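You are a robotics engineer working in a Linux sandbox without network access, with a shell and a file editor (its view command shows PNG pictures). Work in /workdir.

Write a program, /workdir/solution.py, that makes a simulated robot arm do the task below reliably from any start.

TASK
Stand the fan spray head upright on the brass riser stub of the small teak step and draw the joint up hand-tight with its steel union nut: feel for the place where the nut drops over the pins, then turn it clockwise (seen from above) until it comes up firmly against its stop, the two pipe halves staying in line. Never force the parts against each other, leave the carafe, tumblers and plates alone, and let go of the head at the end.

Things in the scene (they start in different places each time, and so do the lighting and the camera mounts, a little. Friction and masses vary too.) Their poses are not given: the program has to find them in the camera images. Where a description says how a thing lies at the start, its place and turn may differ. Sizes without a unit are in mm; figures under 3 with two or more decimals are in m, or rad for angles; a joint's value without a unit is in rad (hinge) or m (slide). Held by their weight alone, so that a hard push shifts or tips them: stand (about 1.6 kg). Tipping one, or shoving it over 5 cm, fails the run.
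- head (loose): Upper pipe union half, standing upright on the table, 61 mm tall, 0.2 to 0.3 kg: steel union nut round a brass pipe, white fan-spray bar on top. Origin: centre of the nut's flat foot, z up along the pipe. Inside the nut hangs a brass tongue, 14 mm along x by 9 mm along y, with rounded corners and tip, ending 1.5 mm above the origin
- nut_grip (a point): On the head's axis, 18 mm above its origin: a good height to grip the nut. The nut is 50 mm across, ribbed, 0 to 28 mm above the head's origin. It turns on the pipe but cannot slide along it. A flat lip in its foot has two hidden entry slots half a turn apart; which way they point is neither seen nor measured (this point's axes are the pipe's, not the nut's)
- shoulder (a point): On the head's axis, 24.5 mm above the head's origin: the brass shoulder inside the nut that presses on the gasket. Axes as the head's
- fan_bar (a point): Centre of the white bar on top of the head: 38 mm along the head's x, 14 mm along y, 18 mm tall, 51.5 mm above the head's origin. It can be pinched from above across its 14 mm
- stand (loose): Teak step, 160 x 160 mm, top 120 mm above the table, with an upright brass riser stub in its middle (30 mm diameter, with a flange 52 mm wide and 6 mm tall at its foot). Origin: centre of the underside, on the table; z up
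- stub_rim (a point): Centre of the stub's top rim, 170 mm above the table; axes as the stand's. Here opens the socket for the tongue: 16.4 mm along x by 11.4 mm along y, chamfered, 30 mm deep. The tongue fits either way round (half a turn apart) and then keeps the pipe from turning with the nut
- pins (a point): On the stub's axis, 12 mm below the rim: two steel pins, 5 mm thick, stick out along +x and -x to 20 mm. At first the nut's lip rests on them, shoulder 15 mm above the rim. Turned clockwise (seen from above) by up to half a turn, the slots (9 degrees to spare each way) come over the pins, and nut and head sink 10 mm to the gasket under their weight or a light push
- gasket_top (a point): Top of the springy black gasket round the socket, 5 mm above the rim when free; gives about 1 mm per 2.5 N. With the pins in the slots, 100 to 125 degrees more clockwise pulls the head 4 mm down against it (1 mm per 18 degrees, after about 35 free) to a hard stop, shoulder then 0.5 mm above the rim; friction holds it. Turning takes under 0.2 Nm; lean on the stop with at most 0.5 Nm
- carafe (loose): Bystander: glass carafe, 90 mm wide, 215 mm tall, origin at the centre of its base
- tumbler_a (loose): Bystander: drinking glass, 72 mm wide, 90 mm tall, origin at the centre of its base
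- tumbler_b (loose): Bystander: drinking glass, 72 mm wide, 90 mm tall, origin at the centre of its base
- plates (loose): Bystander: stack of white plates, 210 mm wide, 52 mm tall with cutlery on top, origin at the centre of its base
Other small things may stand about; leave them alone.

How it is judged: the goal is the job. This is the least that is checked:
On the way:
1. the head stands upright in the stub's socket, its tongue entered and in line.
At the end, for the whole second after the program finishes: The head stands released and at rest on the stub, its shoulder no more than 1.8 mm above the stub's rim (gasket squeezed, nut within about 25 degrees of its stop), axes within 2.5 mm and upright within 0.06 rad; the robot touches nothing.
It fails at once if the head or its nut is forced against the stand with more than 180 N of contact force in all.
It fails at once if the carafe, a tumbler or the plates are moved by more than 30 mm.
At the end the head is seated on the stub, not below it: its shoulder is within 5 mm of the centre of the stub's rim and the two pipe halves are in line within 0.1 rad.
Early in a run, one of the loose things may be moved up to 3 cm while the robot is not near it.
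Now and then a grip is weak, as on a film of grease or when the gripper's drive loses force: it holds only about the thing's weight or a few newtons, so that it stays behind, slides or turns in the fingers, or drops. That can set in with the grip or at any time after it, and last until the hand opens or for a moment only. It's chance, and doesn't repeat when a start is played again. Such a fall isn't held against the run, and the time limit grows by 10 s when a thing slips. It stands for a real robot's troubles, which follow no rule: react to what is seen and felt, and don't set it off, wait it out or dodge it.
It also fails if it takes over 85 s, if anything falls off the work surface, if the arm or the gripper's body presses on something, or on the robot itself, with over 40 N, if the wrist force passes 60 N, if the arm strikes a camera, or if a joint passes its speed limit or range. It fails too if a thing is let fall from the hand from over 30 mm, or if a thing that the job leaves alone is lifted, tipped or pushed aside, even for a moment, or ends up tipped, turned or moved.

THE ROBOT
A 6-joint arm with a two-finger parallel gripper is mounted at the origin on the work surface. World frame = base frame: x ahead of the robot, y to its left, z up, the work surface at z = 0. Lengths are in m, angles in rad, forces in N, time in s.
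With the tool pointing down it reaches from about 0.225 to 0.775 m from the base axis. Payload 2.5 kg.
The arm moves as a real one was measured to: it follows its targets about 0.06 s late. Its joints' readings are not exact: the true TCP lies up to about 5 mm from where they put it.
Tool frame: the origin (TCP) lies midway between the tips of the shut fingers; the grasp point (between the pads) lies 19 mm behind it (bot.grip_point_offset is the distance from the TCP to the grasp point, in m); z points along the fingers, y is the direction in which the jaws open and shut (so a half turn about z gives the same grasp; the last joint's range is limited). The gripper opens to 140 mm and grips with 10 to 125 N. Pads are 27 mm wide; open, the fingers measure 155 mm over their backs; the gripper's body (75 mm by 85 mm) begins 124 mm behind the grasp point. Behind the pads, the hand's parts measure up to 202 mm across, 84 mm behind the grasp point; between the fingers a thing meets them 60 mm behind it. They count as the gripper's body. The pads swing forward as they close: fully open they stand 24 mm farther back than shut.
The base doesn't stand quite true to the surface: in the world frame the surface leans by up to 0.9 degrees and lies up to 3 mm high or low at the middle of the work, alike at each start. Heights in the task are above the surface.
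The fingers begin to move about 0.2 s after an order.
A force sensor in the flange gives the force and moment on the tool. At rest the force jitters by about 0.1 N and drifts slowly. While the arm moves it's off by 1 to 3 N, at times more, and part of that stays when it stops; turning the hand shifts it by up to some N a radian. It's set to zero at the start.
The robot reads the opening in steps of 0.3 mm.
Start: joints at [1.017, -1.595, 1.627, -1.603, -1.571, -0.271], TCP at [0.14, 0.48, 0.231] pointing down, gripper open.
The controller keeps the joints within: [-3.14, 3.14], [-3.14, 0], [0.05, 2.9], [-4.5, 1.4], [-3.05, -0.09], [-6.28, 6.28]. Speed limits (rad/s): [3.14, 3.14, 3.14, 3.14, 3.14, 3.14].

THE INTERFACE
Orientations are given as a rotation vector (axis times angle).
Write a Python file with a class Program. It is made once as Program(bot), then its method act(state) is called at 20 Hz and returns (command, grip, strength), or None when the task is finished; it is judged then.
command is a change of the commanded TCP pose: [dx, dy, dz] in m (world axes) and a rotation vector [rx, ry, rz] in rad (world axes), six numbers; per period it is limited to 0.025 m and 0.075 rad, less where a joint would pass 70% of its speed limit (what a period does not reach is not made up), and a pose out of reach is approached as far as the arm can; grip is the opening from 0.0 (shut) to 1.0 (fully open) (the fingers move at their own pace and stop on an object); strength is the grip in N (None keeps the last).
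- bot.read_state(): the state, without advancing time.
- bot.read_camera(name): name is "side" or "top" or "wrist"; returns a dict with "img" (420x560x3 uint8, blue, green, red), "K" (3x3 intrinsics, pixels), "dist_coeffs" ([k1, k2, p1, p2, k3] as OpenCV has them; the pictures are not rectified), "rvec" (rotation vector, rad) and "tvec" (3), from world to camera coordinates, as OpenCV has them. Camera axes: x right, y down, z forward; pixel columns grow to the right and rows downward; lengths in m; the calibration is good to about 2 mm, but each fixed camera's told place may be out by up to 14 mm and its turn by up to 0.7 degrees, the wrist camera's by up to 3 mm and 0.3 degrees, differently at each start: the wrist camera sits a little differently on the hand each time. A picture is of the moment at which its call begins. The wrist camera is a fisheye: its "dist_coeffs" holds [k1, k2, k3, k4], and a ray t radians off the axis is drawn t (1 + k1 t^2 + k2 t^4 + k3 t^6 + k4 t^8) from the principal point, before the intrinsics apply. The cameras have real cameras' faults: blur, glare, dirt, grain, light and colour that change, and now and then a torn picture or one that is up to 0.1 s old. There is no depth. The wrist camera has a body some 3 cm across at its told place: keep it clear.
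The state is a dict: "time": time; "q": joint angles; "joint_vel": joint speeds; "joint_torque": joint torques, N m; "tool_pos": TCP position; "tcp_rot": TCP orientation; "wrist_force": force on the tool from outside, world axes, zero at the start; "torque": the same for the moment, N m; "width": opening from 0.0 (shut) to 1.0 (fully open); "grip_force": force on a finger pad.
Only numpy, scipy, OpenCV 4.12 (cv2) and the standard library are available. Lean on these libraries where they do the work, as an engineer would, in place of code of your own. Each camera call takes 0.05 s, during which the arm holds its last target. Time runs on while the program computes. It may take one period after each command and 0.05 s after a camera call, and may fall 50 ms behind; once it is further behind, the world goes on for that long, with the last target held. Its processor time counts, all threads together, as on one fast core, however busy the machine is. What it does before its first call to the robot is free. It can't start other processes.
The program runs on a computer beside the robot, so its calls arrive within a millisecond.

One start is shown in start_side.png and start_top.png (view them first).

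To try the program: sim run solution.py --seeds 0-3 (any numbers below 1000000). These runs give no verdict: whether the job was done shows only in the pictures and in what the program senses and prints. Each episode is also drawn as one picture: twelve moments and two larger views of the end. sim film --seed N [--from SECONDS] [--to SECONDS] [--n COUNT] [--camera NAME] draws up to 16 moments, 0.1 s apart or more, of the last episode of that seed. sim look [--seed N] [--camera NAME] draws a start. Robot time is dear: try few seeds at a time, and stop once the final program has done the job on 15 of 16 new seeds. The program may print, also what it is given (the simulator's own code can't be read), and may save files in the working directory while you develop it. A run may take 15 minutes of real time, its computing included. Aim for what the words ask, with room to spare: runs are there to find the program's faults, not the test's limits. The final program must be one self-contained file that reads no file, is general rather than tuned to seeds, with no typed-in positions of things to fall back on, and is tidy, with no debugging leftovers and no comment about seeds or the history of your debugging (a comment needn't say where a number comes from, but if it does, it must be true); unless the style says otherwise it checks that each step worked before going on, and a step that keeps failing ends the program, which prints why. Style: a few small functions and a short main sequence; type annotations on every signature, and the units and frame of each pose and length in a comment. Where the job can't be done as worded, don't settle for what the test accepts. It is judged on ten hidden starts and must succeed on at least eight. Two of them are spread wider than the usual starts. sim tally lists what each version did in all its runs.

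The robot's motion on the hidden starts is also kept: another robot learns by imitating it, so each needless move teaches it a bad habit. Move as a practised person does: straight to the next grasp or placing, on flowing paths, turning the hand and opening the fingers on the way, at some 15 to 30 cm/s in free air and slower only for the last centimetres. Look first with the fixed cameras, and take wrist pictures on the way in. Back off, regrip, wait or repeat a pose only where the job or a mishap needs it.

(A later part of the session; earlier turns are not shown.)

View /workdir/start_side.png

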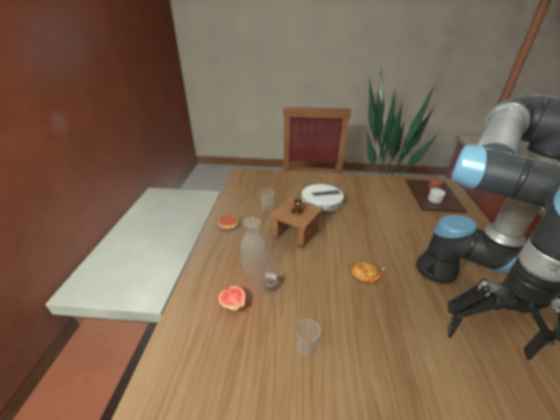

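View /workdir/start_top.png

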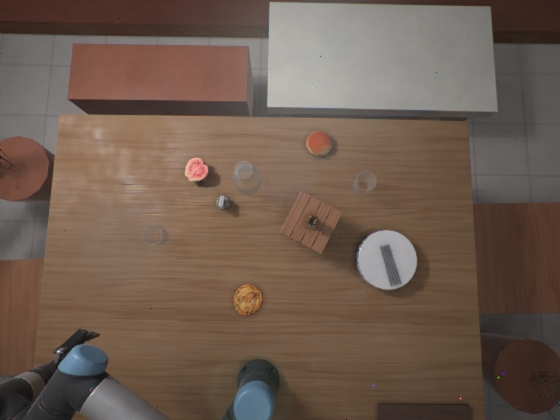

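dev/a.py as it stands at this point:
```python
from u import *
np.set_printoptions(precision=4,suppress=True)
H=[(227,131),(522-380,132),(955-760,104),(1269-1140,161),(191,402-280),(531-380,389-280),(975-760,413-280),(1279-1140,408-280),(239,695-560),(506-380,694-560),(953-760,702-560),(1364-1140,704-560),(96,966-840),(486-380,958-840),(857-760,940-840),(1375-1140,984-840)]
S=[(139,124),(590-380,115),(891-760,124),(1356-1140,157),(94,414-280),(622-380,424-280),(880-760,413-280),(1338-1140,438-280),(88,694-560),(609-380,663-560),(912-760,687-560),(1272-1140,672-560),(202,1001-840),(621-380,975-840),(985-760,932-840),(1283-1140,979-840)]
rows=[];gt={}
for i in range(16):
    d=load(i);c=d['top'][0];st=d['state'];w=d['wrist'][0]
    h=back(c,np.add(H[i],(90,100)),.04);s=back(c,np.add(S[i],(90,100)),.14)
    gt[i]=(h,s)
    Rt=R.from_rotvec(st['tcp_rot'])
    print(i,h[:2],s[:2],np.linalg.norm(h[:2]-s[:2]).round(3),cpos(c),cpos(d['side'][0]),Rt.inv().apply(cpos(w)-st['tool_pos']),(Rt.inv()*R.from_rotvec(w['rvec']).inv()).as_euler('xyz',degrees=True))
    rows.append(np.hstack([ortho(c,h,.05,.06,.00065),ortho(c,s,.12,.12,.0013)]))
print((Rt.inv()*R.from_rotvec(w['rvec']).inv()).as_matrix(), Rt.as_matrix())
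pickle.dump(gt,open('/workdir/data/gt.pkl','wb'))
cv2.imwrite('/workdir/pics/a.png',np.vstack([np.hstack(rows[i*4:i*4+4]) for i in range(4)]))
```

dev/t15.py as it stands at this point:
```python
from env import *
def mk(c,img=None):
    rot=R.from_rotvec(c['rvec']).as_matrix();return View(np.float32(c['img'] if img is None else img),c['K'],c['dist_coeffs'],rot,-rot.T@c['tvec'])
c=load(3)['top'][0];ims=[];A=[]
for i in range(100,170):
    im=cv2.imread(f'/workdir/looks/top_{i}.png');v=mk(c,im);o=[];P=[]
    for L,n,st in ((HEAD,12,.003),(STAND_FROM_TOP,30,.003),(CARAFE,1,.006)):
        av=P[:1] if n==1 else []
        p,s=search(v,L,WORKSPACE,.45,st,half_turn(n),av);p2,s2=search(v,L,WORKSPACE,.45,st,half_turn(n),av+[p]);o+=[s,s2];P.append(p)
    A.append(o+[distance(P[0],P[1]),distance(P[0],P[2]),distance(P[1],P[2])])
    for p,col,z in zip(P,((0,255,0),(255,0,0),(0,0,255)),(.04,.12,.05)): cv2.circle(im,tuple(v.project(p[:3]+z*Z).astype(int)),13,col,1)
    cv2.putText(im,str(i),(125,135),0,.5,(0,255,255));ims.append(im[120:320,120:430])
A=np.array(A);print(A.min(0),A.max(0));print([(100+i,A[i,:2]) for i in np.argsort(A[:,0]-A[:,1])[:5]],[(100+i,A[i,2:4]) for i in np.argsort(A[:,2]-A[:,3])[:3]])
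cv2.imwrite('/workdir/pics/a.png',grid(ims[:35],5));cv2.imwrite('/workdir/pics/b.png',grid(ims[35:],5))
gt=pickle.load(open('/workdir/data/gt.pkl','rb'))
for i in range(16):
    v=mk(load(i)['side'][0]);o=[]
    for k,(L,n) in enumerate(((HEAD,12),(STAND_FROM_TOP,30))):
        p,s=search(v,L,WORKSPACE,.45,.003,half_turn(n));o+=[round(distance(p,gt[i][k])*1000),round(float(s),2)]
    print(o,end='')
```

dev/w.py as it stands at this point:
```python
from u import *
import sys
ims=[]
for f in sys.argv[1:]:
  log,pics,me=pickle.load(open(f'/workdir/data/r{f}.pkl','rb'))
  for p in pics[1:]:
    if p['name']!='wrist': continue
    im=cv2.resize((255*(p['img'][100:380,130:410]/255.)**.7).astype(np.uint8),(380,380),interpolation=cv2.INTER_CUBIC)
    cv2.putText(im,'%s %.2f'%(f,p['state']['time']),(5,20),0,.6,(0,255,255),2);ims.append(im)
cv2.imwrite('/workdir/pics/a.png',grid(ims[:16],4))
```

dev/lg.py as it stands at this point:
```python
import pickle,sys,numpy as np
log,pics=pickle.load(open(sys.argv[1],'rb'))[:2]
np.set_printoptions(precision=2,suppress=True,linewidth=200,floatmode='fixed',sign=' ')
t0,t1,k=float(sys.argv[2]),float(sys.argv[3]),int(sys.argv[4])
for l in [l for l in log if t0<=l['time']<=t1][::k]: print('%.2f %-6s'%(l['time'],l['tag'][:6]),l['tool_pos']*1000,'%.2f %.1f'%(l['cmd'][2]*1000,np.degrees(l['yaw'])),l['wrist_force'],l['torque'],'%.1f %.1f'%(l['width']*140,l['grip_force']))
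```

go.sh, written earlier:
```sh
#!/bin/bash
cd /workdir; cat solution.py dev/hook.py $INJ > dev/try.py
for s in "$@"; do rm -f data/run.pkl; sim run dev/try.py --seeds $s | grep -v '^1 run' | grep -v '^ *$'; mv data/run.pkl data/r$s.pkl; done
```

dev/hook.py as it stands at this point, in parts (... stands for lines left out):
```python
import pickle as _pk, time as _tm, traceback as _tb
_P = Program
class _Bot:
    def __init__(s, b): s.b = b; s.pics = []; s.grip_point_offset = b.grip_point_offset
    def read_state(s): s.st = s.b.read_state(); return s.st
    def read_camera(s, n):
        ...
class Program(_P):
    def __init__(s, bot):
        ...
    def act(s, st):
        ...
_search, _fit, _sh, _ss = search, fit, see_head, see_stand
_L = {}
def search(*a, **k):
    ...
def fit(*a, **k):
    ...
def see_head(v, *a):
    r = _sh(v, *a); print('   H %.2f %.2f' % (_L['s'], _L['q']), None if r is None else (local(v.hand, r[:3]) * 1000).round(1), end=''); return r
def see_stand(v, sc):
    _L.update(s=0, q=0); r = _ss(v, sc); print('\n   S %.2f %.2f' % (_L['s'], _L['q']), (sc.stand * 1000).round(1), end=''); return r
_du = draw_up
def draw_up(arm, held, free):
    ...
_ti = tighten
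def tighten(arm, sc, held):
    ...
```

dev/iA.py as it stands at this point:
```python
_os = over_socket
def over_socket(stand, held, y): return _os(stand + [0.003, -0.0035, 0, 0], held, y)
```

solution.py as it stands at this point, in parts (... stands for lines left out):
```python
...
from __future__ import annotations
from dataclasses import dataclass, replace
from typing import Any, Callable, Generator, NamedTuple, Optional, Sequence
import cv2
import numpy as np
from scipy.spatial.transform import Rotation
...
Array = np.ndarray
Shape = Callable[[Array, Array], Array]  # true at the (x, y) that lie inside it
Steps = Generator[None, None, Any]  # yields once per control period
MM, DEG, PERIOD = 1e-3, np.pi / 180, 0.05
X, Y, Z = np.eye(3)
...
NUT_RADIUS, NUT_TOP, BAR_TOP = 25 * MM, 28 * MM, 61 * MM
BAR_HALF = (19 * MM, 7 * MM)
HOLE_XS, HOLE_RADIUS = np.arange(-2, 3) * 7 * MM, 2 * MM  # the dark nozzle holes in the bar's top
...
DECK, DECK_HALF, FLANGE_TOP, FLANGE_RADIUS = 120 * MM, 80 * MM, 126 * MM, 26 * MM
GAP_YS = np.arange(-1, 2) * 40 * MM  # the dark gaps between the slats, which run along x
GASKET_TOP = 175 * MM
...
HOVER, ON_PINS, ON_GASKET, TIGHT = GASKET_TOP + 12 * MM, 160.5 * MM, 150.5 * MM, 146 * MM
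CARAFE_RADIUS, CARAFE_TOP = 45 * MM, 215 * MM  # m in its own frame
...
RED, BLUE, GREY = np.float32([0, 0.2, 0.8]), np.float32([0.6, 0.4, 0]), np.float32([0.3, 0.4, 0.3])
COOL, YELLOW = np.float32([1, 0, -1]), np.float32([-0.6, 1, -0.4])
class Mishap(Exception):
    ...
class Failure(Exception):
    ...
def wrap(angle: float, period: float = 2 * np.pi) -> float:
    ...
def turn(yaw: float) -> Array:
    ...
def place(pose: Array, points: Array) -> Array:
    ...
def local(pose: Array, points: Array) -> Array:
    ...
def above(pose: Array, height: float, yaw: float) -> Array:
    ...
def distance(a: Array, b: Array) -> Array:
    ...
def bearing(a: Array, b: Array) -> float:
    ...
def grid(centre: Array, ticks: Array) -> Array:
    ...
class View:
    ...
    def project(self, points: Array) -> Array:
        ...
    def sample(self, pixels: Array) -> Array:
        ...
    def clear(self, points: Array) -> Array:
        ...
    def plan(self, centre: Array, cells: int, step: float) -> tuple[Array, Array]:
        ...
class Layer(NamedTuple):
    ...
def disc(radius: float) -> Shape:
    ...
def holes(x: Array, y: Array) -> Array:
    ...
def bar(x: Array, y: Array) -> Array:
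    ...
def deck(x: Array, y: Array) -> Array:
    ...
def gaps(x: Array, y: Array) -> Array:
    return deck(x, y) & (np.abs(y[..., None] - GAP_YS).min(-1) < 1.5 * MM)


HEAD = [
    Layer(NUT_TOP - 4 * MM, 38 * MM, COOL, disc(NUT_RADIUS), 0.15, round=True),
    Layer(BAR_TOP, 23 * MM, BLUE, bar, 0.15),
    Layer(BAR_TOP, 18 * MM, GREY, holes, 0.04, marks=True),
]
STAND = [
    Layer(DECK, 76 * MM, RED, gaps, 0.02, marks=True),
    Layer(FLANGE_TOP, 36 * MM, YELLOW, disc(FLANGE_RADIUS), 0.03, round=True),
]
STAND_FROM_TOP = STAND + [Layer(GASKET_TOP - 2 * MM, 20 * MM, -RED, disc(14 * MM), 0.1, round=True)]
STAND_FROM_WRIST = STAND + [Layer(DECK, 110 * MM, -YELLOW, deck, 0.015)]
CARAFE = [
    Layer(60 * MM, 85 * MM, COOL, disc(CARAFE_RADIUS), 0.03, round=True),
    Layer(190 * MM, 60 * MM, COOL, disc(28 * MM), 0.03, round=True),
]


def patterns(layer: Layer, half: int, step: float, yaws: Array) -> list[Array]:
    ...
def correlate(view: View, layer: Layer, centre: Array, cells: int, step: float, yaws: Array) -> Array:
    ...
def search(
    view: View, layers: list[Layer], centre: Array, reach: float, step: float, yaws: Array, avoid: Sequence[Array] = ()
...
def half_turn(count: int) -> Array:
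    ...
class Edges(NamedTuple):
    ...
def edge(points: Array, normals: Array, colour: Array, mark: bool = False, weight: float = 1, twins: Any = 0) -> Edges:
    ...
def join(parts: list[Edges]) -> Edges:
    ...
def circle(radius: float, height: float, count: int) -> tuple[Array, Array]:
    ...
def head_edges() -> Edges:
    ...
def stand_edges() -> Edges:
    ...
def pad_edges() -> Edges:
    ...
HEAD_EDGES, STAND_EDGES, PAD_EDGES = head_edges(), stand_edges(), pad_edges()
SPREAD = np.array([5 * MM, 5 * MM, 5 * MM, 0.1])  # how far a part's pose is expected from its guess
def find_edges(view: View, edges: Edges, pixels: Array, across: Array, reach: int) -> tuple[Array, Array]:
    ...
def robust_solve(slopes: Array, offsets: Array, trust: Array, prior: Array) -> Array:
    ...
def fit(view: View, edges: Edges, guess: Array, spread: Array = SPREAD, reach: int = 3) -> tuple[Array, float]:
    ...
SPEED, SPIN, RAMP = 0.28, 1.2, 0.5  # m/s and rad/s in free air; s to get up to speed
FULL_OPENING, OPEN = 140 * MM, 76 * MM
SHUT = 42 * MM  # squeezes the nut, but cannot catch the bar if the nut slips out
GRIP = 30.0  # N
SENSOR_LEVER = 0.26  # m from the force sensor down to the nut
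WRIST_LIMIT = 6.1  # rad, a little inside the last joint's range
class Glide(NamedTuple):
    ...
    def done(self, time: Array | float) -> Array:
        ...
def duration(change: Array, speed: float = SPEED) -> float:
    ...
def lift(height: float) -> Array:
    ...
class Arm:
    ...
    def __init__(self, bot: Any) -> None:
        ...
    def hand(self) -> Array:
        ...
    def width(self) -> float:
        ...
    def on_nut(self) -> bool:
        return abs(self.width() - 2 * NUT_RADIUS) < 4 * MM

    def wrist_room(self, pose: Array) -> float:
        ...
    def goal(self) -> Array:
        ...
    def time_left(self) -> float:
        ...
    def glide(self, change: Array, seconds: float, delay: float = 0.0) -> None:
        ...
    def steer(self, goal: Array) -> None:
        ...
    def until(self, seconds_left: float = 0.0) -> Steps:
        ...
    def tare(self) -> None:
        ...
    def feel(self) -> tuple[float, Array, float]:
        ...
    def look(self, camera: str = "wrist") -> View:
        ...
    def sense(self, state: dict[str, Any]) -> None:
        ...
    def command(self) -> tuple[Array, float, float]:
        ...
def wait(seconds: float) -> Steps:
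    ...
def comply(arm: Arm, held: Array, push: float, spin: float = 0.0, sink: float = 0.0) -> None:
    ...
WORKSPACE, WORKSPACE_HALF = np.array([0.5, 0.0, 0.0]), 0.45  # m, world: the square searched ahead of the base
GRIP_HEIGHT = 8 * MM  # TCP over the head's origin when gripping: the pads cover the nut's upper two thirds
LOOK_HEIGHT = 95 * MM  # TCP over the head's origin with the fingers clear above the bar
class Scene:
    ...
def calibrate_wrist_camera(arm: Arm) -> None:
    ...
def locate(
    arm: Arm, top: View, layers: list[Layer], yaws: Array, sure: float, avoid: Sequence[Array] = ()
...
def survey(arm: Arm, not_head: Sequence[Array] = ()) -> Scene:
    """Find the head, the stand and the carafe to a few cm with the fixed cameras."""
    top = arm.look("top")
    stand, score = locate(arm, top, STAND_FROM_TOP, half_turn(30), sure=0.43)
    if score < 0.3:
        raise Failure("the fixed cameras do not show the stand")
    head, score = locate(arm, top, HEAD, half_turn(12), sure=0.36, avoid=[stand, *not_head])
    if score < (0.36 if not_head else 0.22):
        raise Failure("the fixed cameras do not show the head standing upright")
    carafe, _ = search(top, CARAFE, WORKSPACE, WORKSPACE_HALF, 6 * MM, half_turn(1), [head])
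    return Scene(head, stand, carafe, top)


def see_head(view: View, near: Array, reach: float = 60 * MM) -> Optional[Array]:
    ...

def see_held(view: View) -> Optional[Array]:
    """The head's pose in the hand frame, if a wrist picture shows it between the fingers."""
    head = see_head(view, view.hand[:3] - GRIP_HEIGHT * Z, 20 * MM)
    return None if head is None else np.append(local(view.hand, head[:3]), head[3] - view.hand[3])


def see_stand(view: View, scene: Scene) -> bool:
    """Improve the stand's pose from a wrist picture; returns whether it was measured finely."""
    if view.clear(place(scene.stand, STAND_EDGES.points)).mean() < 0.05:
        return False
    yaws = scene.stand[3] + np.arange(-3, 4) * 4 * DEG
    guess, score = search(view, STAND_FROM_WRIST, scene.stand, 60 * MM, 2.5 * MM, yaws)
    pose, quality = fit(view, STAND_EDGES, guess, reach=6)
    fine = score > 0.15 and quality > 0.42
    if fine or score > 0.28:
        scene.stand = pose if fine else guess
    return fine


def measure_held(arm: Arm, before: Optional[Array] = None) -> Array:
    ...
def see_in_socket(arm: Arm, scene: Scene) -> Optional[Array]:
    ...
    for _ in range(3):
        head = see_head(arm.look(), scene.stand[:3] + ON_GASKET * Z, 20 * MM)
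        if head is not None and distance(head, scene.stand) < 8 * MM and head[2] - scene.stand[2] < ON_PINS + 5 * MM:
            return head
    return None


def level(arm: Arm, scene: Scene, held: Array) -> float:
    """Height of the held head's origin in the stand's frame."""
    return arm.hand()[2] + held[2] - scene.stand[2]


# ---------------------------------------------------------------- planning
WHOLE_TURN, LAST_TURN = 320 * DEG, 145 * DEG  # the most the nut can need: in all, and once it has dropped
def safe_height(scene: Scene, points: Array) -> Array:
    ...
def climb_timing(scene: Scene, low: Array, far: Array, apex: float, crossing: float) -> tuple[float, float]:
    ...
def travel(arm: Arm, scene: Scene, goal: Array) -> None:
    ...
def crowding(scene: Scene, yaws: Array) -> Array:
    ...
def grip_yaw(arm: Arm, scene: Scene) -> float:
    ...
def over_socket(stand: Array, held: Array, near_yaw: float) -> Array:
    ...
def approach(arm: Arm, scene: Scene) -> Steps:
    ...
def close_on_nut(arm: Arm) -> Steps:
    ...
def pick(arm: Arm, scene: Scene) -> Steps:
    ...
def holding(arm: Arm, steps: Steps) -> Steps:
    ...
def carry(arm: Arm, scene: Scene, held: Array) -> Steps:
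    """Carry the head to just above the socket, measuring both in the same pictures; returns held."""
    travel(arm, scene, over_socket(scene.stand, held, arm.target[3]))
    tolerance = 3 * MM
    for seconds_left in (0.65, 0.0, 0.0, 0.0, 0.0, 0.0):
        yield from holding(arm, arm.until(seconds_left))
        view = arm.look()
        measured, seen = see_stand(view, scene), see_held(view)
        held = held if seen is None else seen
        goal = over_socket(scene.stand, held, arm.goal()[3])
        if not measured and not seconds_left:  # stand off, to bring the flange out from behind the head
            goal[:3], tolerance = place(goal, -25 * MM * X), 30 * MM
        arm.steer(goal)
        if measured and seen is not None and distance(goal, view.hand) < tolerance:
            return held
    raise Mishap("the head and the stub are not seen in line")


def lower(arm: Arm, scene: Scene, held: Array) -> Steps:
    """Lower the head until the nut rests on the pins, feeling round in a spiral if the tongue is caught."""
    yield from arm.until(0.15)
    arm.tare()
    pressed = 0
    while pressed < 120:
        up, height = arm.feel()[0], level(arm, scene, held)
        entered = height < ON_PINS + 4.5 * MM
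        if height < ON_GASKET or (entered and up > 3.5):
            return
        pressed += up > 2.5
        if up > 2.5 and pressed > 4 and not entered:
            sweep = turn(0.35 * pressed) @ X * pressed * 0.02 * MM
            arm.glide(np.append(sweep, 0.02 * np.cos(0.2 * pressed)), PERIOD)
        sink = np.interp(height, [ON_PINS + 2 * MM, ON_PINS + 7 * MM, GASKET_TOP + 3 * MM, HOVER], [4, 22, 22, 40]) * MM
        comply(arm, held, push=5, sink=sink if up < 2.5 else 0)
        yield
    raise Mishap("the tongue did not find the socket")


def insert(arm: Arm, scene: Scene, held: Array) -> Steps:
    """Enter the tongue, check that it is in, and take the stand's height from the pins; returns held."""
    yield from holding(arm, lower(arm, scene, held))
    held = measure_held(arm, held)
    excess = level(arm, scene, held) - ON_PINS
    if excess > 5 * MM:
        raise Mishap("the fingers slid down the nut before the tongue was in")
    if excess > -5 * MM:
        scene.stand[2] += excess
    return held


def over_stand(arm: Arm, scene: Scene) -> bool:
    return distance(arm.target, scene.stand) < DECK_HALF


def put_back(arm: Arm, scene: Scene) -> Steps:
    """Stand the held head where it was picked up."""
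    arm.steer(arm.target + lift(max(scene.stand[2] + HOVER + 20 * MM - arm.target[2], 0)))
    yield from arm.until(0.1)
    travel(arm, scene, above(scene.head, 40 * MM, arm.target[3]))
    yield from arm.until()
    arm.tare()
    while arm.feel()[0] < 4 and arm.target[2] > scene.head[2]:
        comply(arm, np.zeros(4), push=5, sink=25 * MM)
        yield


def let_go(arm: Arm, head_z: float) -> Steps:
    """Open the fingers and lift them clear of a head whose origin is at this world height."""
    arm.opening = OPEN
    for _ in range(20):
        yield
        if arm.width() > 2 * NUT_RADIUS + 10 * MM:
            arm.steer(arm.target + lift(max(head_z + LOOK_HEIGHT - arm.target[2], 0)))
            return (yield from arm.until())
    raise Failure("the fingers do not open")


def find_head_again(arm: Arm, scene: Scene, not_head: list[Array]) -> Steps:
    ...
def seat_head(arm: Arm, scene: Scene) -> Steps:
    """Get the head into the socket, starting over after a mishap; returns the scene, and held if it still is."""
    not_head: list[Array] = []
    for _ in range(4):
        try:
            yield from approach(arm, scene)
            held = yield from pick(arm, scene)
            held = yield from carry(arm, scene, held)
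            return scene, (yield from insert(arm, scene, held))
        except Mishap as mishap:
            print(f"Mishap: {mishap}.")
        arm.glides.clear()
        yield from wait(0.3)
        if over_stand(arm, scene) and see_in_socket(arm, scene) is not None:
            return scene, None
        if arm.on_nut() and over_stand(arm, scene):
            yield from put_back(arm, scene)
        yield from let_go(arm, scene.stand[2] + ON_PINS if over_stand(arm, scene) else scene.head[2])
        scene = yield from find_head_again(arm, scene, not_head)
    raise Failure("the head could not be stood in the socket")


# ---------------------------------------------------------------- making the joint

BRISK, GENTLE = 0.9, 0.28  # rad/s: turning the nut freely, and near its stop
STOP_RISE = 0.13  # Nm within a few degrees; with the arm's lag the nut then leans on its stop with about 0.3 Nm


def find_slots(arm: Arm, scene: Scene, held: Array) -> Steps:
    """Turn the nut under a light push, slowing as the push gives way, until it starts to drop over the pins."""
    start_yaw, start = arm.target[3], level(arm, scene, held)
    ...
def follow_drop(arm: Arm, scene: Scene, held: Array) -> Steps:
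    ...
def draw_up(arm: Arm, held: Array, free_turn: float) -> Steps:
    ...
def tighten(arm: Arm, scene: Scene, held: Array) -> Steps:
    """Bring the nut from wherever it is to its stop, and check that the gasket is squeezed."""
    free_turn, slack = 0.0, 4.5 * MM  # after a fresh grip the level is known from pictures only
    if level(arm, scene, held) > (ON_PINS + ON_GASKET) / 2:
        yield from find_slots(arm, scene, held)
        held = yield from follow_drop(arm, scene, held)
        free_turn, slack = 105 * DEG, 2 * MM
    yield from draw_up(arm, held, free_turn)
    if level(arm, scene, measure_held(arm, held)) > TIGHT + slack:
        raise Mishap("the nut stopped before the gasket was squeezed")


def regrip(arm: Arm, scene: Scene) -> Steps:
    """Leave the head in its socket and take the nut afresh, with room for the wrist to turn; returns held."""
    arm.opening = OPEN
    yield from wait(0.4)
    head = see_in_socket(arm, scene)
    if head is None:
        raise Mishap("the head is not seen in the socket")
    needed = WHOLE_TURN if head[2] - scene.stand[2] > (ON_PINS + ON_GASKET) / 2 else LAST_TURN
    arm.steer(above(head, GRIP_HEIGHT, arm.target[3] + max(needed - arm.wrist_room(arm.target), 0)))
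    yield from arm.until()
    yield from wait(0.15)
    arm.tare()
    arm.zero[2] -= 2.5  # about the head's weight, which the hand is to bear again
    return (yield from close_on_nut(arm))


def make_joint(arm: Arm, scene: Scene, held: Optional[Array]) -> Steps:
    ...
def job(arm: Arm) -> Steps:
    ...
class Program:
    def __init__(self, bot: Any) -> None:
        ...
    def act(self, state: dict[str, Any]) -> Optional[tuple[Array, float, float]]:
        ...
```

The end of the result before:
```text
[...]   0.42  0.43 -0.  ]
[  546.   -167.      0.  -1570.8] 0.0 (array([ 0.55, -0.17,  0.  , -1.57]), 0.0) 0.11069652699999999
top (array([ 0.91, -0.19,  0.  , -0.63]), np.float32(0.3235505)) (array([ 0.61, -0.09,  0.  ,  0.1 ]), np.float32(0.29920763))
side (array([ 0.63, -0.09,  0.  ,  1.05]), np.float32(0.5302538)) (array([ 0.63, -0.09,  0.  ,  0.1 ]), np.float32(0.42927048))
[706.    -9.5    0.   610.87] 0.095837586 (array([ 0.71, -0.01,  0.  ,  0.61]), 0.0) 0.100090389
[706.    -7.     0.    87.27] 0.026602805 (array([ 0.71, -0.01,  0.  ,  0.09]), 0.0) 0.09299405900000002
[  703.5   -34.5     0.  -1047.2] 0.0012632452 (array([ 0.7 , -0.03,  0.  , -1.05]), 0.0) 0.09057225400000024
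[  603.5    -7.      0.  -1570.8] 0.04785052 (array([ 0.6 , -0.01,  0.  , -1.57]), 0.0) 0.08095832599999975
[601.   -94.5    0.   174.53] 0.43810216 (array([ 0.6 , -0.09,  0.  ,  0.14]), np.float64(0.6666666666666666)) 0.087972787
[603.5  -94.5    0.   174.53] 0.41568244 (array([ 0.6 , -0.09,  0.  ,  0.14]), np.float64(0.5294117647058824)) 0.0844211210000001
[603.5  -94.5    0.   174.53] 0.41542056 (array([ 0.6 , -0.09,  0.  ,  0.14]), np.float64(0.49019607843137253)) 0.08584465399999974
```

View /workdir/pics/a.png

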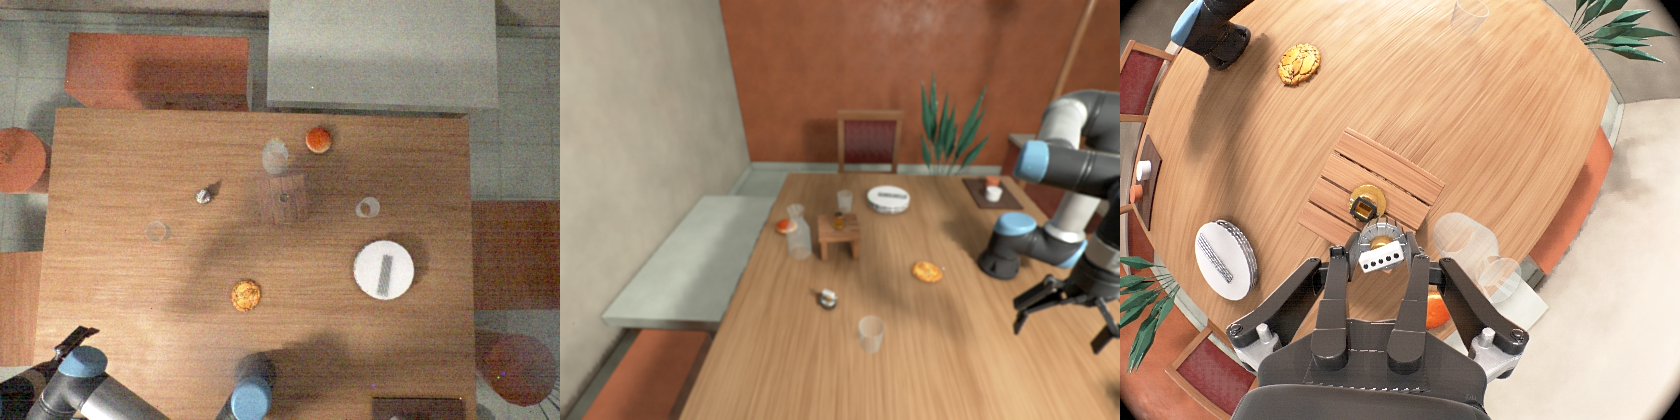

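```bash
cd /workdir; python3 - <<'E'
s=open('solution.py').read()
a=s.index('    Layer(FLANGE_TOP, 36');b=s.index('CARAFE = [')
s=s[:a]+'''    Layer(FLANGE_TOP, 36 * MM, YELLOW, disc(FLANGE_RADIUS), 0.03, round=True),
    Layer(DECK, 110 * MM, -YELLOW, deck, 0.015),
]
BARE_STAND = STAND + [Layer(GASKET_TOP - 2 * MM, 20 * MM, -RED, disc(14 * MM), 0.1, round=True)]
'''+s[b:]
s=s.replace('STAND_FROM_TOP, half_turn(30), sure=0.43','BARE_STAND, half_turn(30), sure=0.38').replace('if score < 0.3:','if score < 0.25:')
a=s.index('def see_stand');b=s.index('    pose, quality = fit(view, STAND_EDGES')
s=s[:a]+'''def see_stand(view: View, scene: Scene, any_yaw: bool = False) -> bool:
    """Improve the stand's pose from a wrist picture; returns whether it was measured finely."""
    if view.clear(place(scene.stand, STAND_EDGES.points)).mean() < 0.05:
        return False
    yaws = half_turn(30) if any_yaw else scene.stand[3] + np.arange(-3, 4) * 4 * DEG
    guess, score = search(view, STAND, scene.stand, 65 * MM, 2.5 * MM, yaws)
'''+s[b:]
s=s.replace('''        measured, seen = see_stand(view, scene), see_held(view)
''','''        at_rest, seen = not seconds_left, see_held(view)
        measured = see_stand(view, scene) or (at_rest and see_stand(view, scene, any_yaw=True))
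''').replace('if not measured and not seconds_left:','if at_rest and not measured:')
s=s.replace('BRISK, GENTLE = 0.9, 0.28','BRISK, GENTLE = 0.9, 0.23').replace('105 * DEG, 2 * MM','108 * DEG, 2 * MM').replace('push=5, sink=25 * MM','push=5, sink=12 * MM').replace('above(scene.head, 40 * MM','above(scene.head, 30 * MM')
open('solution.py','w').write(s)
E
sed -i 's/STAND_FROM_TOP/BARE_STAND/g' dev/t15.py; sed -i 's/def see_stand(v, sc):/def see_stand(v, sc, **k):/; s/_ss(v, sc)/_ss(v, sc, **k)/' dev/hook.py; python3 dev/t15.py; echo
(echo "TAG,N,DUR,W='insert',3,6,53"; cat dev/iW.py) > dev/iG.py
cat > dev/iY.py <<'E'
_sv = survey
def survey(arm, *a):
    sc = _sv(arm, *a); sc.stand[3] += 0.9; return sc
E
dev/go.sh 160; INJ=dev/iY.py dev/go.sh 22; INJ=dev/iF.py dev/go.sh 20; INJ=dev/iG.py dev/go.sh 23
```

```text
[0.26 0.2  0.29 0.19 0.48 0.39 0.14 0.12 0.17] [0.6  0.32 0.68 0.34 0.69 0.64 0.68 0.6  0.6 ]
[(np.int64(158), array([0.26, 0.22])), (np.int64(168), array([0.39, 0.3 ])), (np.int64(126), array([0.42, 0.32])), (np.int64(120), array([0.38, 0.25])), (np.int64(118), array([0.4 , 0.27]))] [(np.int64(160), array([0.29, 0.28])), (np.int64(102), array([0.35, 0.27])), (np.int64(111), array([0.34, 0.25]))]
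[33, 0.33, 15, 0.47][19, 0.36, 18, 0.45][31, 0.34, 5, 0.4][16, 0.34, 7, 0.36][15, 0.34, 7, 0.52][9, 0.28, 19, 0.24][22, 0.29, 7, 0.4][15, 0.28, 13, 0.36][4, 0.36, 15, 0.52][23, 0.35, 47, 0.34][17, 0.2, 18, 0.43][36, 0.36, 31, 0.41][6, 0.34, 20, 0.36][25, 0.37, 20, 0.37][22, 0.36, 18, 0.36][18, 0.36, 18, 0.47]
seed 160: ran (16.02 s, 0.23 s of it while the program computed)
  peaks (forces smoothed over 0.04 s; joint_speed as a share of its limit): {'wrist_N': 5.59, 'joint_speed': 0.31}
  printed:
       S 0.49 0.72 [605.8 -97.6   1.2 128.7]   H 0.41 0.61 None
       S 0.40 0.60 [606.3 -92.1   4.1 145. ]   H 0.49 0.95 [   6.1   11.2 -107.4]
       S 0.40 0.53 [606.8 -91.7   5.  134.3]   H 0.49 0.97 [  0.    0.7 -95. ]   H 0.40 0.89 [-1.1  0.2 -9.3]   H 0.40 0.83 [-1.   0.1 -9. ]
       S 0.35 0.34 [604.3 -94.2   5.  134.3]   H 0.40 0.86 [-1.   0.1 -8.8]
       S 0.34 0.96 [603.3 -94.3   1.7 154.5]   H 0.40 0.86 [-1.   0.1 -8.9]   H 0.46 0.84 [-0.7  0.3 -8. ]
       stop after 126 deg, sank 3.1, twist 0.33
       H 0.46 0.81 [-0.8  0.3 -7.8]
       level 160.5 -> 146.7, turned 177
       H 0.51 0.88 [ -0.5   1.4 -94. ]Done: the nut is drawn up to its stop and the head is released.
seed 160 drawn, picture: /workdir/pics/film_49_160.png
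seed 22: ran (16.67 s, 0.22 s of it while the program computed)
  peaks (forces smoothed over 0.04 s; joint_speed as a share of its limit): {'wrist_N': 6.88, 'joint_speed': 0.44}
  printed:
       S 0.00 0.00 [ 419.  -201.     0.  1004.7]   H 0.66 0.89 [   9.9 -127.2 -225.7]
       S 0.00 0.00 [ 419.  -201.     0.  1004.7]   H 0.67 0.95 [   1.4   -2.1 -112. ]   H 0.44 0.88 [ -0.5   0.5 -10. ]   H 0.48 0.83 [-0.   0.5 -8.8]
       S 0.00 0.00 [ 419.  -201.     0.  1004.7]   H 0.50 0.84 [-0.2  0.5 -9.2]
       S 0.24 0.10 [ 419.  -201.     0.  1004.7]
       S 0.39 0.86 [ 419.8 -201.5    0.8  152.2]   H 0.47 0.86 [-0.2  0.5 -9.5]   H 0.47 0.86 [ 0.   0.5 -9.3]
       stop after 126 deg, sank 3.7, twist 0.28
       H 0.45 0.84 [-0.   0.7 -8.7]
       level 160.5 -> 146.7, turned 182
       H 0.57 0.91 [  0.9   1.  -95.3]Done: the nut is drawn up to its stop and the head is released.
seed 22 drawn, picture: /workdir/pics/film_50_22.png
seed 20: ran (18.67 s, 0.52 s of it while the program computed)
  peaks (forces smoothed over 0.04 s; joint_speed as a share of its limit): {'wrist_N': 6.48, 'joint_speed': 0.25}
  printed:
       S 0.38 0.63 [ 564.3 -151.9    3.     8.2]   H 0.63 0.89 [  29.8 -124.7 -225.1]
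       S 0.38 0.65 [ 563.8 -152.5    1.2   28. ]   H 0.61 0.95 [   2.5   -2.1 -110.5]   H 0.40 0.86 [ 0.6 -0.3 -8.1]   H 0.40 0.86 [ 0.3 -0.2 -8.8]
       S 0.48 0.65 [ 562.4 -151.3    1.4   32.9]Mishap: the head slipped out of the fingers.
       H 0.21 0.59 None   H 0.21 0.62 None   H 0.21 0.59 None   H 0.32 0.28 None   H 0.29 0.64 None
       S 0.00 0.00 [ 563. -159.    0.    0.]   H 0.36 0.20 None
       S 0.00 0.00 [ 563. -159.    0.    0.]   H 0.30 0.48 None
       S 0.00 0.00 [ 563. -159.    0.    0.]   H 0.31 0.53 None
       S 0.00 0.00 [ 563. -159.    0.    0.]   H 0.30 0.64 None
       S 0.00 0.00 [ 563. -159.    0.    0.]   H 0.31 0.59 NoneMishap: no upright head is seen under the hand.
       H 0.30 0.44 None   H 0.30 0.44 NoneStopped: the fixed cameras do not show the head standing upright.
seed 20 drawn, picture: /workdir/pics/film_51_20.png
seed 23: ran (15.96 s, 0.41 s of it while the program computed)
  peaks (forces smoothed over 0.04 s; joint_speed as a share of its limit): {'wrist_N': 9.7, 'joint_speed': 0.25}
  printed:
       S 0.53 0.67 [ 542.4   97.1    1.3 -391.8]   H 0.33 0.50 None
       S 0.57 0.52 [ 528.    89.7   -0.7 -391.4]   H 0.54 0.95 [   0.    -3.8 -111.2]   H 0.51 0.80 [ 1.6 -0.  -7.3]   H 0.45 0.81 [ 1.9  0.1 -6.7]
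       S 0.48 0.55 [ 528.7   88.5    5.3 -386.8]   H 0.41 0.80 [ 1.7 -0.  -7.2]
       S 0.39 0.93 [ 529.8   88.2    7.6 -390.9]Mishap: the head slipped out of the fingers.
       H 0.34 0.66 None   H 0.36 0.66 None   H 0.34 0.66 None   H 0.18 0.11 None   H 0.34 0.47 NoneStopped: the fixed cameras do not show the head standing upright.
seed 23 drawn, picture: /workdir/pics/film_52_23.png
```

```bash
cd /workdir; python3 dev/w.py 23; python3 dev/lg.py data/r23.pkl 6.6 8.2 1 | cut -c1-130
```

View /workdir/pics/a.png

```text
6.67 insert [ 527.57   87.03  198.80] 199.19 54.3 [ 0.27 -1.90 -2.72] [-0.00  0.01  0.04] 48.5 30.1
6.72 insert [ 527.60   87.01  198.99] 200.14 54.2 [ 0.38 -1.73 -3.13] [-0.01  0.02  0.06] 48.5 30.1
6.78 insert [ 527.99   86.96  199.53] 199.41 54.1 [-0.16 -2.04 -2.21] [-0.03 -0.01  0.06] 48.5 30.1
6.83 insert [ 528.51   86.90  199.25] 197.97 54.0 [-0.69 -2.02 -2.31] [-0.03 -0.05  0.07] 48.5 30.1
6.88 insert [ 528.73   86.88  197.96] 196.08 54.0 [-0.60 -1.07 -2.75] [-0.02 -0.04  0.05] 48.5 30.1
6.92 insert [ 528.68   86.88  196.09] 194.28 54.0 [-0.05 -1.60 -2.62] [-0.01  0.00  0.06] 48.5 30.1
6.97 insert [ 528.67   86.89  194.29] 192.68 54.0 [ 0.26 -1.56 -3.07] [-0.02  0.00  0.03] 48.5 30.1
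7.03 insert [ 528.74   86.88  192.72] 191.24 54.0 [ 0.07 -1.61 -0.13] [-0.02 -0.01  0.04] 52.9 0.0
7.08 insert [ 528.84   86.87  191.44] 190.05 54.0 [-0.25 -1.41  0.37] [ 0.00  0.02  0.04] 52.9 0.0
7.12 insert [ 528.77   86.86  190.28] 189.97 54.0 [-0.24 -1.86  0.18] [ 0.01  0.03  0.05] 52.9 0.0
7.17 insert [ 528.74   86.87  189.89] 189.89 54.0 [ 0.13 -1.34  0.49] [ 0.00  0.02  0.03] 52.9 0.0
7.22 insert [ 528.79   86.89  189.83] 189.82 54.0 [-0.03 -0.73 -0.02] [ 0.10  0.04  0.03] 52.9 0.1
7.28 insert [ 528.83   86.90  189.64] 188.63 54.0 [ 0.56 -1.33  1.03] [ 0.11  0.09  0.04] 52.9 0.2
7.33 insert [ 528.94   87.15  189.19] 188.58 54.0 [-1.75  0.27 11.43] [ 0.89  0.92  0.00] 46.6 28.7
7.38 insert [ 528.99   87.22  189.26] 188.89 54.6 [-1.54  0.71  9.86] [ 0.78  0.84 -0.03] 46.6 28.9
7.42 insert [ 528.88   87.29  189.44] 189.15 55.1 [-0.60  0.05  5.76] [ 0.47  0.49 -0.03] 46.6 29.1
7.47 insert [ 528.74   87.37  189.58] 189.26 55.3 [ 0.09 -0.76  4.49] [ 0.21  0.20 -0.03] 46.6 29.3
7.53 insert [ 528.66   87.41  189.68] 189.33 55.2 [ 0.76 -1.64  3.70] [ 0.07 -0.08 -0.02] 46.3 29.3
7.58 insert [ 528.54   87.44  189.73] 189.37 55.0 [ 1.01 -1.80  3.55] [ 0.01 -0.25 -0.00] 46.3 29.4
7.62 insert [ 528.38   87.42  189.76] 189.41 54.5 [ 1.71 -0.90  3.71] [ 0.05 -0.29 -0.00] 46.3 29.4
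7.67 insert [ 528.23   87.33  189.78] 189.45 53.8 [ 1.62 -0.93  4.32] [ 0.15 -0.26  0.02] 46.3 29.4
7.72 insert [ 528.04   87.27  189.79] 189.52 53.0 [ 1.43 -0.12  3.86] [ 0.26 -0.18  0.02] 46.3 29.4
7.78 insert [ 527.89   87.14  189.80] 189.56 52.0 [ 0.38 -0.32  1.95] [ 0.39 -0.14  0.05] 46.3 29.5
7.83 insert [ 527.81   86.99  189.81] 189.55 50.9 [ 0.33 -0.29  2.40] [ 0.53 -0.05  0.05] 46.3 29.5
7.88 insert [ 527.84   86.80  189.80] 189.54 49.8 [-1.30  0.46  3.04] [ 0.63 -0.01  0.05] 46.3 29.6
7.92 insert [ 527.97   86.61  189.79] 189.56 48.6 [-0.35  0.33  3.28] [ 0.63 -0.02  0.06] 46.3 29.7
7.97 insert [ 528.19   86.48  189.80] 189.59 47.5 [-0.45  0.16  1.87] [ 0.65  0.03  0.10] 46.3 29.6
8.03 insert [ 528.36   86.51  189.75] 189.56 46.5 [-2.30  0.86  2.50] [ 0.98  0.71  0.12] 46.3 29.7
8.07 insert [ 528.52   86.73  189.71] 189.56 45.6 [-3.42  1.01  3.65] [ 1.09  1.23  0.14] 46.3 29.8
8.12 insert [ 528.69   86.95  189.70] 189.61 44.8 [-5.01  0.57  5.19] [ 1.01  1.54  0.15] 46.3 29.8
8.18 insert [ 528.81   87.24  189.74] 189.70 44.3 [-4.58 -0.31  4.10] [ 0.61  1.46  0.15] 46.3 29.6
```

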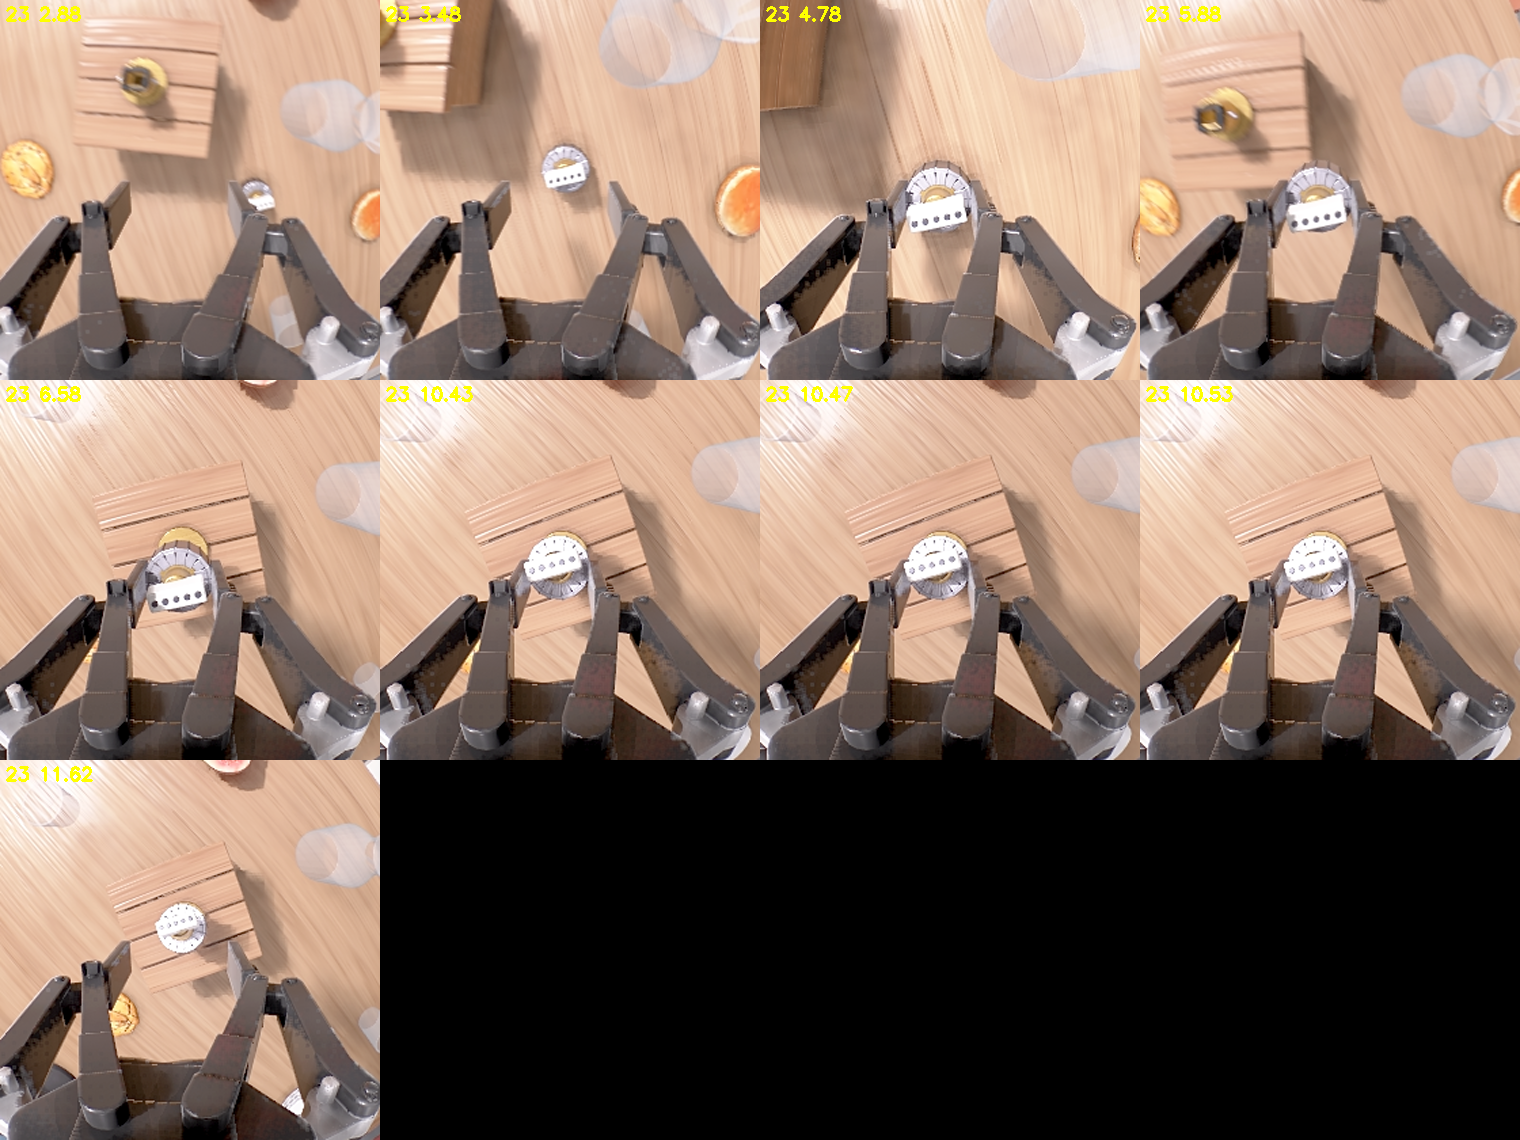

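```bash
cd /workdir; python3 - <<'E'
s=open('solution.py').read()
# fixed cameras: the three sharp patterns; wrist: the deck outline in place of the hidden gasket
s=s.replace('''    Layer(DECK, 110 * MM, -YELLOW, deck, 0.015),
]
BARE_STAND = STAND + [Layer(GASKET_TOP - 2 * MM, 20 * MM, -RED, disc(14 * MM), 0.1, round=True)]
''',''']
STAND_AFAR = STAND + [Layer(GASKET_TOP - 2 * MM, 20 * MM, -RED, disc(14 * MM), 0.1, round=True)]
STAND_NEAR = STAND + [Layer(DECK, 110 * MM, -YELLOW, deck, 0.015)]  # the held head may hide the stub
''').replace('BARE_STAND, half_turn(30), sure=0.38','STAND_AFAR, half_turn(30), sure=0.43').replace('if score < 0.25:','if score < 0.3:').replace('search(view, STAND, scene.stand','search(view, STAND_NEAR, scene.stand')
s=s.replace('return abs(self.width() - 2 * NUT_RADIUS) < 4 * MM','return 47.2 * MM < self.width() < 52 * MM')
a=s.index('def lower(');b=s.index('def over_stand')
s=s[:a]+'''def lower(arm: Arm, scene: Scene, held: Array) -> Steps:
    """Lower the head until something bears it, slowing as it nears the pins."""
    levels, speeds = [ON_PINS + 2 * MM, ON_PINS + 7 * MM, GASKET_TOP + 3 * MM, HOVER], np.array([4, 22, 22, 40]) * MM
    while arm.feel()[0] < 3.5 and level(arm, scene, held) > ON_GASKET:
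        sink = np.interp(level(arm, scene, held), levels, speeds) if arm.feel()[0] < 2.5 else 0
        comply(arm, held, push=5, sink=sink)
        yield


def feel_for_socket(arm: Arm, held: Array) -> Steps:
    """Slide the caught head round a widening spiral, under a light push, until it sinks."""
    start = arm.hand()[2]
    for n in range(110):
        if arm.hand()[2] < start - 2.5 * MM:
            return
        arm.glide(np.append(turn(0.35 * n) @ X * n * 0.02 * MM, 0.02 * np.cos(0.2 * n)), PERIOD)
        comply(arm, held, push=5)
        yield
    raise Mishap("the tongue did not find the socket")


def insert(arm: Arm, scene: Scene, held: Array) -> Steps:
    """Enter the tongue until the nut rests on the pins, which then fix the stand's place; returns held."""
    yield from arm.until(0.15)
    arm.tare()
    for _ in range(4):
        yield from holding(arm, lower(arm, scene, held))
        held = measure_held(arm, held)
        excess = level(arm, scene, held) - ON_PINS
        if abs(excess) < 4.5 * MM:
            scene.stand[:3] = place(arm.hand(), held[:3]) - ON_PINS * Z
        if excess < 4.5 * MM:
            return held
        yield from holding(arm, feel_for_socket(arm, held))
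    raise Mishap("the tongue did not go in")


'''+s[b:]
s=s.replace('''def level(''','''def leans_on_stub(arm: Arm, scene: Scene) -> bool:
    """Whether the wrist camera shows the head on the stub at all; left loose, it can rock over on the pins."""
    view = replace(arm.look(), hand=None)
    return search(view, HEAD, scene.stand[:3] + ON_PINS * Z, 25 * MM, 1.5 * MM, half_turn(18))[1] > 0.27


def level(''')
s=s.replace('''        if over_stand(arm, scene) and see_in_socket(arm, scene) is not None:
            return scene, None
        if arm.on_nut() and over_stand(arm, scene):
            yield from put_back(arm, scene)
''','''        if over_stand(arm, scene):
            if see_in_socket(arm, scene) is not None or (not arm.on_nut() and leans_on_stub(arm, scene)):
                return scene, None
            if arm.on_nut():
                yield from put_back(arm, scene)
''')
a=s.index('    head = see_in_socket(arm, scene)\n    if head is None');b=s.index('    yield from arm.until()\n    yield from wait(0.15)')
s=s[:a]+'''    head = see_in_socket(arm, scene)
    on_pins = head is None or head[2] - scene.stand[2] > (ON_PINS + ON_GASKET) / 2
    yaw = arm.target[3] + max((WHOLE_TURN if on_pins else LAST_TURN) - arm.wrist_room(arm.target), 0)
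    if head is None:  # it leans on the pins: jaws that close across them set it upright
        head, yaw = scene.stand[:3] + ON_PINS * Z, yaw + wrap(scene.stand[3] - yaw, np.pi)
    arm.steer(above(head, GRIP_HEIGHT, yaw))
'''+s[b:]
open('solution.py','w').write(s)
E
(echo "TAG,N,DUR,W='insert',8,5,53"; cat dev/iW.py) > dev/iH.py
sed -i 's/0.003, -0.0035/0.009, -0.009/; s/^def over_socket.*/_n = [0]\ndef over_socket(stand, held, y):\n    _n[0] += 1; return _os(stand + np.array([0.009, -0.009, 0, 0]) * (_n[0] <= 4), held, y)/' dev/iA.py; cp dev/iA.py dev/iI.py; sed -i 's/0.009, -0.009/0.003, -0.003/; s/<= 4/<= 99/' dev/iA.py
INJ=dev/iG.py dev/go.sh 23; INJ=dev/iH.py dev/go.sh 24; INJ=dev/iA.py dev/go.sh 25; INJ=dev/iI.py dev/go.sh 26
```

```text
seed 23: ran (20.82 s, 0.12 s of it while the program computed)
  peaks (forces smoothed over 0.04 s; joint_speed as a share of its limit): {'wrist_N': 8.35, 'joint_speed': 0.38}
  printed:
       S 0.53 0.70 [ 542.4   97.1    1.2 -391.8]   H 0.33 0.50 None
       S 0.57 0.48 [ 527.8   89.8   -0.8 -391.2]   H 0.54 0.94 [   0.    -3.8 -111.2]   H 0.51 0.81 [ 1.6 -0.  -7.2]   H 0.44 0.81 [ 1.9  0.1 -6.6]
       S 0.47 0.57 [ 528.5   88.8    5.  -387.9]   H 0.41 0.80 [ 1.7 -0.  -7.1]
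       S 0.39 0.89 [ 529.8   88.3    7.7 -390.7]Mishap: the head slipped out of the fingers.
       H 0.36 0.64 None   H 0.36 0.66 None   H 0.36 0.67 [ 17.5   3.8 -29.2]   H 0.36 0.66 None   H 0.36 0.64 None   H 0.36 0.64 NoneMishap: the fingers did not close firmly on the nut.
       H 0.31 0.41 None   H 0.30 0.41 None   H 0.30 0.42 NoneMishap: the fingers did not close firmly on the nut.
       H 0.28 0.36 None   H 0.29 0.36 None   H 0.30 0.42 NoneMishap: the fingers did not close firmly on the nut.
       H 0.28 0.38 None   H 0.28 0.41 None   H 0.28 0.42 NoneMishap: the fingers did not close firmly on the nut.
       H 0.29 0.39 None   H 0.28 0.42 None   H 0.29 0.41 NoneMishap: the fingers did not close firmly on the nut.
    Stopped: the nut could not be drawn up to its stop.
seed 23 drawn, picture: /workdir/pics/film_53_23.png
seed 24: ran (25.67 s, 0.22 s of it while the program computed)
  peaks (forces smoothed over 0.04 s; joint_speed as a share of its limit): {'wrist_N': 6.18, 'joint_speed': 0.38}
  printed:
       S 0.00 0.00 [479. -84.   0.   0.]   H 0.52 0.75 [ -43.4 -157.3 -224.2]
       S 0.00 0.00 [479. -84.   0.   0.]   H 0.51 0.92 [  -3.8  -10.6 -111.6]   H 0.44 0.80 [ 0.4 -0.2 -8.2]   H 0.43 0.80 [ 0.6 -0.2 -7.8]
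       S 0.00 0.00 [479. -84.   0.   0.]   H 0.49 0.83 [ 0.5 -0.2 -8.1]
       S 0.20 0.03 [479. -84.   0.   0.]
       S 0.20 0.03 [479. -84.   0.   0.]   H 0.53 0.83 [ 0.4 -0.2 -8.2]
       S 0.32 1.00 [ 487.4 -105.5    3.5    4.9]Mishap: the head slipped out of the fingers.
       H 0.48 0.69 [ 11.5  -5.1 -23.6]   H 0.48 0.69 [ 11.5  -5.  -23.7]   H 0.48 0.69 [ 11.5  -5.  -23.6]   H 0.56 0.95 [  2.6  -0.3 -94.8]
       S 0.33 0.65 [ 489.9 -105.4    4.1   -0. ]   H 0.53 0.97 [  0.1   0.6 -96. ]
       S 0.51 0.63 [ 488.9 -105.3    3.8   -3.1]   H 0.53 0.95 [  0.  -0. -95.]   H 0.40 0.83 [-0.4 -0.5 -7.3]   H 0.44 0.83 [-0.5 -0.4 -7.6]
       S 0.36 0.80 [ 488.7 -106.1    5.2   -0.6]   H 0.43 0.83 [-0.5 -0.4 -7.4]
       S 0.29 0.68 [ 487.5 -105.9    2.6    3.5]   H 0.43 0.83 [-0.5 -0.4 -7.5]   H 0.49 0.84 [-0.7 -0.2 -8.2]
       stop after 126 deg, sank 3.2, twist 0.36
       H 0.47 0.83 [-0.9 -0.2 -7.8]
       level 160.5 -> 146.7, turned 195
       H 0.54 0.91 [ -1.3   0.5 -94.5]Done: the nut is drawn up to its stop and the head is released.
seed 24 drawn, picture: /workdir/pics/film_54_24.png
seed 25: ran (19.05 s)
  peaks (forces smoothed over 0.04 s; joint_speed as a share of its limit): {'wrist_N': 5.6, 'joint_speed': 0.52}
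  printed:
       S 0.47 0.60 [ 505.     2.4    1.7 -132.1]   H 0.28 0.42 None
       S 0.49 0.45 [ 502.6    3.8    1.  -136.3]   H 0.59 0.94 [  -6.8  -13.1 -111.9]
       S 0.51 0.57 [ 490.2   23.1    2.8 -134.7]   H 0.60 0.94 [ -0.3  -0.8 -95. ]   H 0.49 0.86 [ 0.5 -0.4 -8.5]   H 0.52 0.80 [ 0.7 -0.4 -8. ]
       S 0.48 0.52 [ 490.5   23.     4.5 -130.9]   H 0.50 0.91 [ 0.5 -0.4 -8.7]
       S 0.39 0.75 [ 491.3   23.     4.7 -135.2]   H 0.51 0.92 [ 0.6 -0.5 -8.5]   H 0.49 0.88 [ 0.8 -0.5 -8.2]   H 0.46 0.83 [ 1.1 -0.6 -7. ]
       stop after 127 deg, sank 4.9, twist 0.27
       H 0.49 0.84 [ 0.9 -0.4 -8.3]
       level 160.5 -> 146.7, turned 160
       H 0.49 0.98 [  1.6   0.  -95.4]Done: the nut is drawn up to its stop and the head is released.
seed 25 drawn, picture: /workdir/pics/film_55_25.png
seed 26: ran (33.05 s, 0.15 s of it while the program computed)
  peaks (forces smoothed over 0.04 s; joint_speed as a share of its limit): {'wrist_N': 11.24, 'joint_speed': 0.29}
  printed:
       S 0.37 0.62 [572.8 217.6   1.4 195.6]   H 0.67 0.84 [  -7.6 -128.6 -227.2]
       S 0.28 0.42 [567.8 217.6   1.4 195.6]   H 0.64 0.97 [  -1.7   -4.1 -112.4]   H 0.44 0.86 [ 0.8 -0.3 -8.6]   H 0.55 0.83 [ 0.6 -0.3 -9.4]
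       S 0.40 0.80 [568.  216.5   6.2 212.5]   H 0.56 0.88 [ 0.7 -0.3 -9.1]
       S 0.34 0.84 [568.3 216.4   7.2 206.9]   H 0.55 0.88 [ 0.4 -0.4 -9.3]Mishap: the tongue did not find the socket.
       H 0.43 0.81 [ -0.8  -0.2 -12. ]   H 0.43 0.83 [ -0.8  -0.2 -12.1]   H 0.43 0.83 [ -0.8  -0.2 -12.1]   H 0.61 0.94 [ -0.3  -0.4 -95.2]
       S 0.11 0.20 [568.3 216.4   7.2 206.9]   H 0.62 0.94 [ -0.3  -0.5 -95.1]
       S 0.13 0.17 [568.3 216.4   7.2 206.9]   H 0.62 0.95 [ -0.4  -0.6 -95.1]   H 0.55 0.86 [ 0.7 -0.3 -9. ]   H 0.54 0.84 [ 0.8 -0.4 -9.2]
       S 0.43 0.63 [568.4 216.5   5.9 211.4]   H 0.57 0.88 [ 0.8 -0.4 -9.1]
       S 0.32 0.86 [568.3 216.5   7.7 206.8]   H 0.53 0.86 [ 0.5 -0.3 -9.3]   H 0.51 0.86 [ 1.2 -0.4 -8. ]
       stop after 127 deg, sank 4.3, twist 0.25
       H 0.47 0.86 [ 0.8 -0.2 -9.6]
       level 160.5 -> 146.8, turned 163
       H 0.52 0.98 [  1.2   0.1 -96.9]Done: the nut is drawn up to its stop and the head is released.
seed 26 drawn, picture: /workdir/pics/film_56_26.png
```

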